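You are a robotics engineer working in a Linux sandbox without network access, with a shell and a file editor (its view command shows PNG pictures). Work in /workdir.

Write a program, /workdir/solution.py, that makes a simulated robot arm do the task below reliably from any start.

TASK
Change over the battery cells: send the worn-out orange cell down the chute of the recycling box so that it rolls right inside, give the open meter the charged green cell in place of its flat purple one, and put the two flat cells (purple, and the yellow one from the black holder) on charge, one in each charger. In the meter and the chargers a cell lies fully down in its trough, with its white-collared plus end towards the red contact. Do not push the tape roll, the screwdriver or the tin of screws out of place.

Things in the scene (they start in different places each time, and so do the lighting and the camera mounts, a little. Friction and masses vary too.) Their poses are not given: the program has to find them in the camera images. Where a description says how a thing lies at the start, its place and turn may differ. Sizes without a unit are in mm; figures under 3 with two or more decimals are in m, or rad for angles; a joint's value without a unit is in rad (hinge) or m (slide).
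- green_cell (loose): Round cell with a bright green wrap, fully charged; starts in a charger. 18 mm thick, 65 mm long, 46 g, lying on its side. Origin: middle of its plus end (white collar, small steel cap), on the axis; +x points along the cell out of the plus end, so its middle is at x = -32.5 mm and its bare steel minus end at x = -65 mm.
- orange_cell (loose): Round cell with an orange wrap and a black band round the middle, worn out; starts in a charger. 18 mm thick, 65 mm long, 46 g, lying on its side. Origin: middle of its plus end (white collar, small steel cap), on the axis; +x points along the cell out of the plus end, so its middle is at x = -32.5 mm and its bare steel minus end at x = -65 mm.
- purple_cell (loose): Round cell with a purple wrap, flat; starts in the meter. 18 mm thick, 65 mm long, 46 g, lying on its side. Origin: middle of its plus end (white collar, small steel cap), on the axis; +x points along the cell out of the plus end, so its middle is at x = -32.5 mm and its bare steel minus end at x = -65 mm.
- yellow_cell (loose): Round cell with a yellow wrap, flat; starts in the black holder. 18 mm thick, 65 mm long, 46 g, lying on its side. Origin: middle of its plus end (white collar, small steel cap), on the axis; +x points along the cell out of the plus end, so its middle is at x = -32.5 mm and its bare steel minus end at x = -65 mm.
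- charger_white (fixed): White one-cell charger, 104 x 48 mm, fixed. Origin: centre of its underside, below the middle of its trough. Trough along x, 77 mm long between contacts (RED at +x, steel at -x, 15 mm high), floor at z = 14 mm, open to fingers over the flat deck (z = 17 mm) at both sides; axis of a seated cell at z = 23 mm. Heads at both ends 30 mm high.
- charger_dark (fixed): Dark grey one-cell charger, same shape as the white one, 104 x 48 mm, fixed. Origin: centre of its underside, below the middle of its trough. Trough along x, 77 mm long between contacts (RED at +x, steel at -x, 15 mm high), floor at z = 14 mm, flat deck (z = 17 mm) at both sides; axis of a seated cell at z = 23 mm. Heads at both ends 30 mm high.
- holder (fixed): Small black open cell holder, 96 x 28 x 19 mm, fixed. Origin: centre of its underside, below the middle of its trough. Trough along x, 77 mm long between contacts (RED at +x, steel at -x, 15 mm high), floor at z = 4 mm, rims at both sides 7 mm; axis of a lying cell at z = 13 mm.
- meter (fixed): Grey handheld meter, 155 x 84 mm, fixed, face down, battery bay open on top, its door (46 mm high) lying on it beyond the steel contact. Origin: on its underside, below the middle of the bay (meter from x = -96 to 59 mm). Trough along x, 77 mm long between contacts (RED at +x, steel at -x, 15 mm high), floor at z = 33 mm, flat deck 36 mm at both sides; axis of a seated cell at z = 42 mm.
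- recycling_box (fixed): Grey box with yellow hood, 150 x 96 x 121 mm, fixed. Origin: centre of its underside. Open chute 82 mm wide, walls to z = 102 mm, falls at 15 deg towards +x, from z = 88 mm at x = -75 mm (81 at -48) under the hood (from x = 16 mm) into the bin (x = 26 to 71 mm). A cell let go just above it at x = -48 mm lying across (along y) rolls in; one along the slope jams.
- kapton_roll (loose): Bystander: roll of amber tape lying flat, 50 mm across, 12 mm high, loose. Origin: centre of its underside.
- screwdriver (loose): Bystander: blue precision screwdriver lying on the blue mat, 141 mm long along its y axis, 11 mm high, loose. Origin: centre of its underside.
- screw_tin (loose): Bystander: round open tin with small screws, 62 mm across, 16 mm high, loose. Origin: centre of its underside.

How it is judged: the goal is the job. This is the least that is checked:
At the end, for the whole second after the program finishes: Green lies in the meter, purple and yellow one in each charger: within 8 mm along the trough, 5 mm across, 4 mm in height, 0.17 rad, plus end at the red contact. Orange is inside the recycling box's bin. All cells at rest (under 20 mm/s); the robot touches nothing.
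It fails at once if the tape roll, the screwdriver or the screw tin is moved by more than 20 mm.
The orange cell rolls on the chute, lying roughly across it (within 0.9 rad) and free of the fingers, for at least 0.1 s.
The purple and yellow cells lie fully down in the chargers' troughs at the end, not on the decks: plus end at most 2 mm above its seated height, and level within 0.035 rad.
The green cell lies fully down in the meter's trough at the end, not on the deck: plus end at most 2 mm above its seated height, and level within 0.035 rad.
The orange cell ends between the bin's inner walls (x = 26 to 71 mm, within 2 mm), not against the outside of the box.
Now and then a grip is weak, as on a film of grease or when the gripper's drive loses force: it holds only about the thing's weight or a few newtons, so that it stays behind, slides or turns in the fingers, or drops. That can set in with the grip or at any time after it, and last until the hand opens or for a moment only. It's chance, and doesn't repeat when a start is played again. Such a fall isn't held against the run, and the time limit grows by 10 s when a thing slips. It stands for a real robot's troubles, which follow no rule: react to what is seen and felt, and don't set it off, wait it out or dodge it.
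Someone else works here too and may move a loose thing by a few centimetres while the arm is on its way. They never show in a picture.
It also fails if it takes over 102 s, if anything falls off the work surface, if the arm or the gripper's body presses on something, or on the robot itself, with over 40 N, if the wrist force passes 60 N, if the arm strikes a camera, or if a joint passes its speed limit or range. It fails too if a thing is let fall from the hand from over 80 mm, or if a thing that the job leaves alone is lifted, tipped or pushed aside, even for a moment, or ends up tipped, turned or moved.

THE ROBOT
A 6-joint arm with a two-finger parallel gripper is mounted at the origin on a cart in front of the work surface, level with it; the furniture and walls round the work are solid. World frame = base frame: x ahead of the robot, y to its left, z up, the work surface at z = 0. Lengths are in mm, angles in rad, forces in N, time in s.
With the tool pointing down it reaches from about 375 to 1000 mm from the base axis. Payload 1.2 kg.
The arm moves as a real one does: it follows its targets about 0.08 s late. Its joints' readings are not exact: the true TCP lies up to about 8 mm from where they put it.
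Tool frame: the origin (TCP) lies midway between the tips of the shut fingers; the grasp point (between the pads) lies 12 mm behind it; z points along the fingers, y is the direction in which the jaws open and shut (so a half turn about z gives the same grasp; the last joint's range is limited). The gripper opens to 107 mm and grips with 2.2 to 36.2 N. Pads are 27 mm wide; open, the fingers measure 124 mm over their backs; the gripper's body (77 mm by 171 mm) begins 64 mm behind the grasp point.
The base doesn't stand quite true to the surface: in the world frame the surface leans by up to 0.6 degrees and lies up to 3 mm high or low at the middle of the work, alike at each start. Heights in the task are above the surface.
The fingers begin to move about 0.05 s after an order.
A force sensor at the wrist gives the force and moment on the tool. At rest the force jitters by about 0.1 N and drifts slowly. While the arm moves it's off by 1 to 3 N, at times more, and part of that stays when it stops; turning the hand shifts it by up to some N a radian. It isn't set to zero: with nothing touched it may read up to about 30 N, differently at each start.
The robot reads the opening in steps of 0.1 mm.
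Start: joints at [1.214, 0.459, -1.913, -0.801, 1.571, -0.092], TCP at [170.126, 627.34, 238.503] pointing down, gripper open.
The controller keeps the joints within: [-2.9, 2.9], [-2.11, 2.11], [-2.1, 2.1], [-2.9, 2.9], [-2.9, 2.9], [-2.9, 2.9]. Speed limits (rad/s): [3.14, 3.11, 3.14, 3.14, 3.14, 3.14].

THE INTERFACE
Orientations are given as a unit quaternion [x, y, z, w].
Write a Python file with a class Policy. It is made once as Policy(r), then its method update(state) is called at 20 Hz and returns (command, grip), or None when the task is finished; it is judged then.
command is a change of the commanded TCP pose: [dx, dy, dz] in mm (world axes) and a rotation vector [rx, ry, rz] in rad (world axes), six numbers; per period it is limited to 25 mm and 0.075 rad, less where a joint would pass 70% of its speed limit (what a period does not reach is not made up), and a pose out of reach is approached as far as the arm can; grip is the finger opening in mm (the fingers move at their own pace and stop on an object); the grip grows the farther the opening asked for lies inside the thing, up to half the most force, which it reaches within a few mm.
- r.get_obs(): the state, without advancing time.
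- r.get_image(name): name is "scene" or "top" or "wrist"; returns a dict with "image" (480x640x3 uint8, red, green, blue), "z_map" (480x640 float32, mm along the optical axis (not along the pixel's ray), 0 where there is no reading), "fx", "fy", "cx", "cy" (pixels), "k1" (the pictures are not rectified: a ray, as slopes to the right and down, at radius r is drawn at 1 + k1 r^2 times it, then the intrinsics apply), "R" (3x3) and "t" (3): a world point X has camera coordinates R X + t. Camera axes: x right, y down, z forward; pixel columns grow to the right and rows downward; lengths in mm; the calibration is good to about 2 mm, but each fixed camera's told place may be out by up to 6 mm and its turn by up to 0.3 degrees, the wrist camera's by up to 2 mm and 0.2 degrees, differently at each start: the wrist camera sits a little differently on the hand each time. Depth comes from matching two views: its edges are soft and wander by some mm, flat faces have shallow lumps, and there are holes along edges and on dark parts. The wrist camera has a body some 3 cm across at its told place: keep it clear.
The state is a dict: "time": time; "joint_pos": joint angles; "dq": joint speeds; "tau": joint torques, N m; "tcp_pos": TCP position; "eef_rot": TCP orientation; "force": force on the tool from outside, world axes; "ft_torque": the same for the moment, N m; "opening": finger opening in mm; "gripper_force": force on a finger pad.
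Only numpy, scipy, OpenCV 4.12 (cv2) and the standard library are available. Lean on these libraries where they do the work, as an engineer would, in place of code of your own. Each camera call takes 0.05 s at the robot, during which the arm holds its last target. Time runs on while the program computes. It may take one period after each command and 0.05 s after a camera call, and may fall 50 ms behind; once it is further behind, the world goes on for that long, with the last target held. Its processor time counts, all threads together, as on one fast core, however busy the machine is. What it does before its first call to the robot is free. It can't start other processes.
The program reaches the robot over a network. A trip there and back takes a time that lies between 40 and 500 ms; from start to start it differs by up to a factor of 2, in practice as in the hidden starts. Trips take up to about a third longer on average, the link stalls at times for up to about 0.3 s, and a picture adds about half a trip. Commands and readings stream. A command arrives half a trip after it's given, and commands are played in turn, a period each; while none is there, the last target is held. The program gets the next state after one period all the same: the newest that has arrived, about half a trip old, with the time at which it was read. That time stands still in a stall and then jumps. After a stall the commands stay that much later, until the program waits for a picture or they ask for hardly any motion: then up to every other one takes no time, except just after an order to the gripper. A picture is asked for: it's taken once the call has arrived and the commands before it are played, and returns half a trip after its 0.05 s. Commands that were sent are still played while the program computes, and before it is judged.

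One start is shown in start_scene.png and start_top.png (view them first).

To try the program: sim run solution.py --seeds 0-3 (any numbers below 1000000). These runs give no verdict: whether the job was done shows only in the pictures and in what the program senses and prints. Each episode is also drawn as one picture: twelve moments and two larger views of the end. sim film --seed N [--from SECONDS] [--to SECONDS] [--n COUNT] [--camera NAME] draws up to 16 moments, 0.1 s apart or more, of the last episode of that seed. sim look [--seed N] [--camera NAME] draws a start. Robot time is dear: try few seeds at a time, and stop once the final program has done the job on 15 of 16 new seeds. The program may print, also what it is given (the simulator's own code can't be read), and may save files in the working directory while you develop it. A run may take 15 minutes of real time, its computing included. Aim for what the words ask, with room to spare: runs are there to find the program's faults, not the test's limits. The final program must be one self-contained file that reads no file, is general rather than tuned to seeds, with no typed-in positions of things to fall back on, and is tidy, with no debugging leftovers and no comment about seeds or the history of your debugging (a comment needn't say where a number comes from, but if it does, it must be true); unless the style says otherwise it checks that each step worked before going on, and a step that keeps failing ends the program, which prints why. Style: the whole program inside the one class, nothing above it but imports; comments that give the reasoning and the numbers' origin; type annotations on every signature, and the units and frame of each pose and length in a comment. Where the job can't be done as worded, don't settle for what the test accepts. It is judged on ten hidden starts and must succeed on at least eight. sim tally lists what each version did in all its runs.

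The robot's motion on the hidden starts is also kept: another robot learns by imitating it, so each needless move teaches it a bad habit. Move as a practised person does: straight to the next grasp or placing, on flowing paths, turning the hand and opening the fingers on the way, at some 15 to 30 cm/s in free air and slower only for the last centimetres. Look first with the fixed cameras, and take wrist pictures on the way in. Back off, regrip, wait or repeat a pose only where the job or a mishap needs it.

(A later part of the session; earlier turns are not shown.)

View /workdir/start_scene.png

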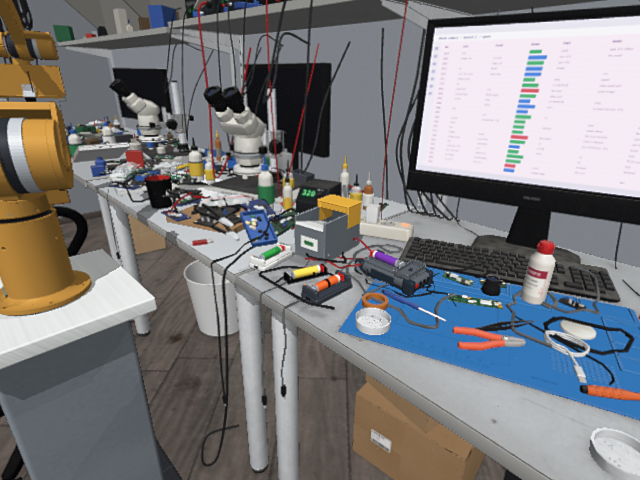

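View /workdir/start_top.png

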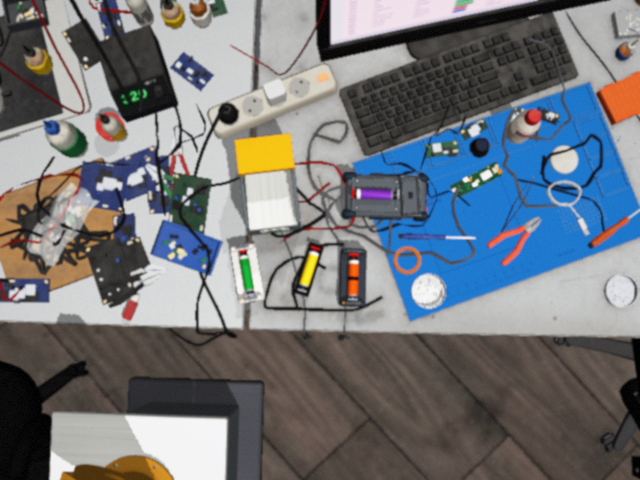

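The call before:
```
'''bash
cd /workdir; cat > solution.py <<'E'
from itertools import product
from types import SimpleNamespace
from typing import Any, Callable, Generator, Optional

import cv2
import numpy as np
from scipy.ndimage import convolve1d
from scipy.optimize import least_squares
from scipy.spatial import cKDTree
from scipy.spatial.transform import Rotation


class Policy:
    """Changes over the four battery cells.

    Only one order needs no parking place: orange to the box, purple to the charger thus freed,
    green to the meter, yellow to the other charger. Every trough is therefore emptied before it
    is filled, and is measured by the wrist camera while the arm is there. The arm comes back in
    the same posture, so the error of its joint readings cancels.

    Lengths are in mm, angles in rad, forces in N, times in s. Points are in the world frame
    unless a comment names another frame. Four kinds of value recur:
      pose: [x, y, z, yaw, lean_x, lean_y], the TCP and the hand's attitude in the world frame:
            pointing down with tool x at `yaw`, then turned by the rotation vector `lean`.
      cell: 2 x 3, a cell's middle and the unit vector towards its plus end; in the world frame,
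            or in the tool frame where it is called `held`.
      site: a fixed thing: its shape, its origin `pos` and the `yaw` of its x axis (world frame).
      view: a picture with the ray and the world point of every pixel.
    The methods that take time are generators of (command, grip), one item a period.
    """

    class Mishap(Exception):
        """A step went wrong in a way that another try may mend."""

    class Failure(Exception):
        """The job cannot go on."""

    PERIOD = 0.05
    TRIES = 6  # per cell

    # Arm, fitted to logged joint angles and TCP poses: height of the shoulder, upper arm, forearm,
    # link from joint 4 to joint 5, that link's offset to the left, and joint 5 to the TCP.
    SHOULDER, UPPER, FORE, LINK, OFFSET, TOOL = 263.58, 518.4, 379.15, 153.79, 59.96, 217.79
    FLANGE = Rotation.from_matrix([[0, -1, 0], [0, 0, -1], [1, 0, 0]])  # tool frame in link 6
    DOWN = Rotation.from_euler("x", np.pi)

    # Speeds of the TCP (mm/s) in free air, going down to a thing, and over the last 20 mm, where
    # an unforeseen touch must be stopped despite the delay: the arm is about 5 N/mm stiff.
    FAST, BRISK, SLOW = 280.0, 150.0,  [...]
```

View /workdir/a.png

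```text
None 1.82 [0.27 1.69 2.4 ] box:[ 551. -221.    0.] -0.11  orange:[ 373. -381.    0.] -0.02  green:[ 399. -175.    0.] 0.23  purple:[ 549. -414.    2.] 1.58  yellow:[ 389. -286.    0.] 0.29  7710
None 0.87 [0.75 0.21 2.02] box:[ 549. -110.    0.] -0.02  orange:[ 407. -383.    4.] -0.21  green:[ 444. -292.    2.] -0.10  purple:[ 563. -434.    4.] 1.62  yellow:[ 396. -190.    2.] -0.26  8298
None 0.72 [0.88 0.74 2.57] box:[ 557. -420.   12.] -0.02  orange:[ 400. -374.    4.] -0.24  green:[ 439. -276.    8.] -0.17  purple:[ 564. -118.    6.] 1.69 H yellow:[ 400. -192.    8.] -0.22  8079
None 0.8 [-1.84 -0.02  0.82] box:[ 552. -423.   -2.] -0.14  orange:[ 401. -290.   -8.] -0.25  green:[ 411. -183.   -8.] -0.09  purple:[ 581. -122.   -6.] 1.70  yellow:[ 401. -374.   -6.] -0.11  7521
None 0.76 [-0.37  0.64  2.75] box:[ 557. -221.   -4.] -0.11  orange:[ 385. -368.   -4.] -0.18  green:[ 390. -198.   -4.] 0.01  purple:[ 557. -431.   -2.] 1.75  yellow:[ 373. -283.   -4.] -0.26  8821
None 0.73 [-1.57  0.74  1.92] box:[ 550. -417.   -8.] -0.01  orange:[ 409. -188.   -8.] -0.18  green:[ 493. -283.   -8.] -0.19  purple:[ 549. -122.  -10.] 1.58 H yellow:[ 386. -343.   -8.] 0.04  8116
None 0.62 [0. 0. 0.] box:[ 554. -412.   -2.] -0.10  orange:[ 383. -383.   -4.] -0.09  green:[ 404. -305.   -4.] -0.08  purple:[ 575. -131.   -4.] 1.67 H yellow:[ 404. -193.   -4.] 0.24  7957
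None 0.61 [0.15 0.93 1.37] box:[ 569. -215.   -8.] 0.14  orange:[ 407. -389.   -8.] 0.14  green:[535. -99. -10.] -0.18 H purple:[ 558. -433.   -6.] 1.58  yellow:[ 406. -300.  -10.] 0.17  7241
None 0.45 [0.14 1.16 1.85] box:[ 561. -226.   -2.] -0.18  orange:[ 408. -137.   -2.] -0.01  green:[ 398. -318.   -2.] -0.02  purple:[ 554. -440.    2.] 1.65  yellow:[ 380. -392.   -0.] 0.15  7440
None 0.57 [-0.49 -0.21  2.2 ] box:[ 557. -418.    4.] 0.06  orange:[ 393. -287.    4.] 0.22  green:[ 392. -377.    4.] 0.12  purple:[ 576. -180.    0.] 1.66  yellow:[ 419. -191.    2.] -0.35  7923
d/ex_1808.pkl 0.56 [0.27 1.69 2.4 ] box:[ 569. -215.   -8.] 0.14  orange:[ 407. -389.   -8.] 0.14  green:[535. -99. -10.] -0.18 H purple:[ 558. -433.   -6.] 1.58  yellow:[ 406. -300.  -10.] 0.17  7217
d/ex_1962.pkl 0.48 [0.27 1.69 2.4 ] box:[ 549. -110.    0.] -0.02  orange:[ 407. -383.    4.] -0.21  green:[ 444. -292.    2.] -0.10  purple:[ 563. -434.    4.] 1.62  yellow:[ 396. -190.    2.] -0.26  8298
d/ex_2028.pkl 0.65 [0.27 1.69 2.41] box:[ 565. -446.   -8.] -0.02  orange:[ 407. -330.  -12.] 0.12  green:[ 480. -113.  -12.] -2.78 H purple:[ 554. -240.  -12.] 1.66  yellow:[ 412. -403.  -12.] 0.19  8734
d/ex_2030.pkl 0.69 [0.27 1.69 2.4 ] box:[ 569. -215.   -8.] 0.14  orange:[ 407. -389.   -8.] 0.14  green:[535. -99. -10.] -0.18 H purple:[ 558. -433.   -6.] 1.58  yellow:[ 406. -300.  -10.] 0.17  7217
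d/ex_2031.pkl 0.48 [0.27 1.69 2.4 ] box:[ 553. -226.  -12.] -0.08  orange:[ 385. -362.  -10.] 0.15  green:[ 417. -107.  -12.] 2.93 H purple:[ 552. -424.  -10.] 1.54  yellow:[ 377. -265.  -12.] 0.06  8370
d/ex_2032.pkl 0.54 [0.27 1.69 2.4 ] box:[ 560. -236.    4.] 0.03  orange:[ 405. -367.    6.] -0.10  green:[ 478. -106.    4.] -2.68 H purple:[ 562. -449.    8.] 1.74  yellow:[ 389. -291.    4.] -0.04  8258
d/ex_2060.pkl 0.44 [0.27 1.69 2.4 ] box:[ 563. -222.  -10.] 0.16  orange:[ 427. -104.  -10.] 2.77 H green:[ 392. -350.  -10.] -0.21  purple:[ 560. -421.   -8.] 1.58  yellow:[ 404. -250.  -10.] 0.03  8512
d/ex_2064.pkl 0.5 [0.27 1.69 2.4 ] box:[ 557. -420.   12.] -0.02  orange:[ 400. -374.    4.] -0.24  green:[ 439. -276.    8.] -0.17  purple:[ 564. -118.    6.] 1.69 H yellow:[ 400. -192.    8.] -0.22  8067
d/ex_2168.pkl 0.41 [0.27 1.69 2.4 ] box:[ 549. -110.    0.] -0.02  orange:[ 407. -383.    4.] -0.21  green:[ 444. -292.    2.] -0.10  purple:[ 563. -434.    4.] 1.62  yellow:[ 396. -190.    2.] -0.26  8298
[-0.21  0.59  1.79] [0.85 0.57 0.81]
```

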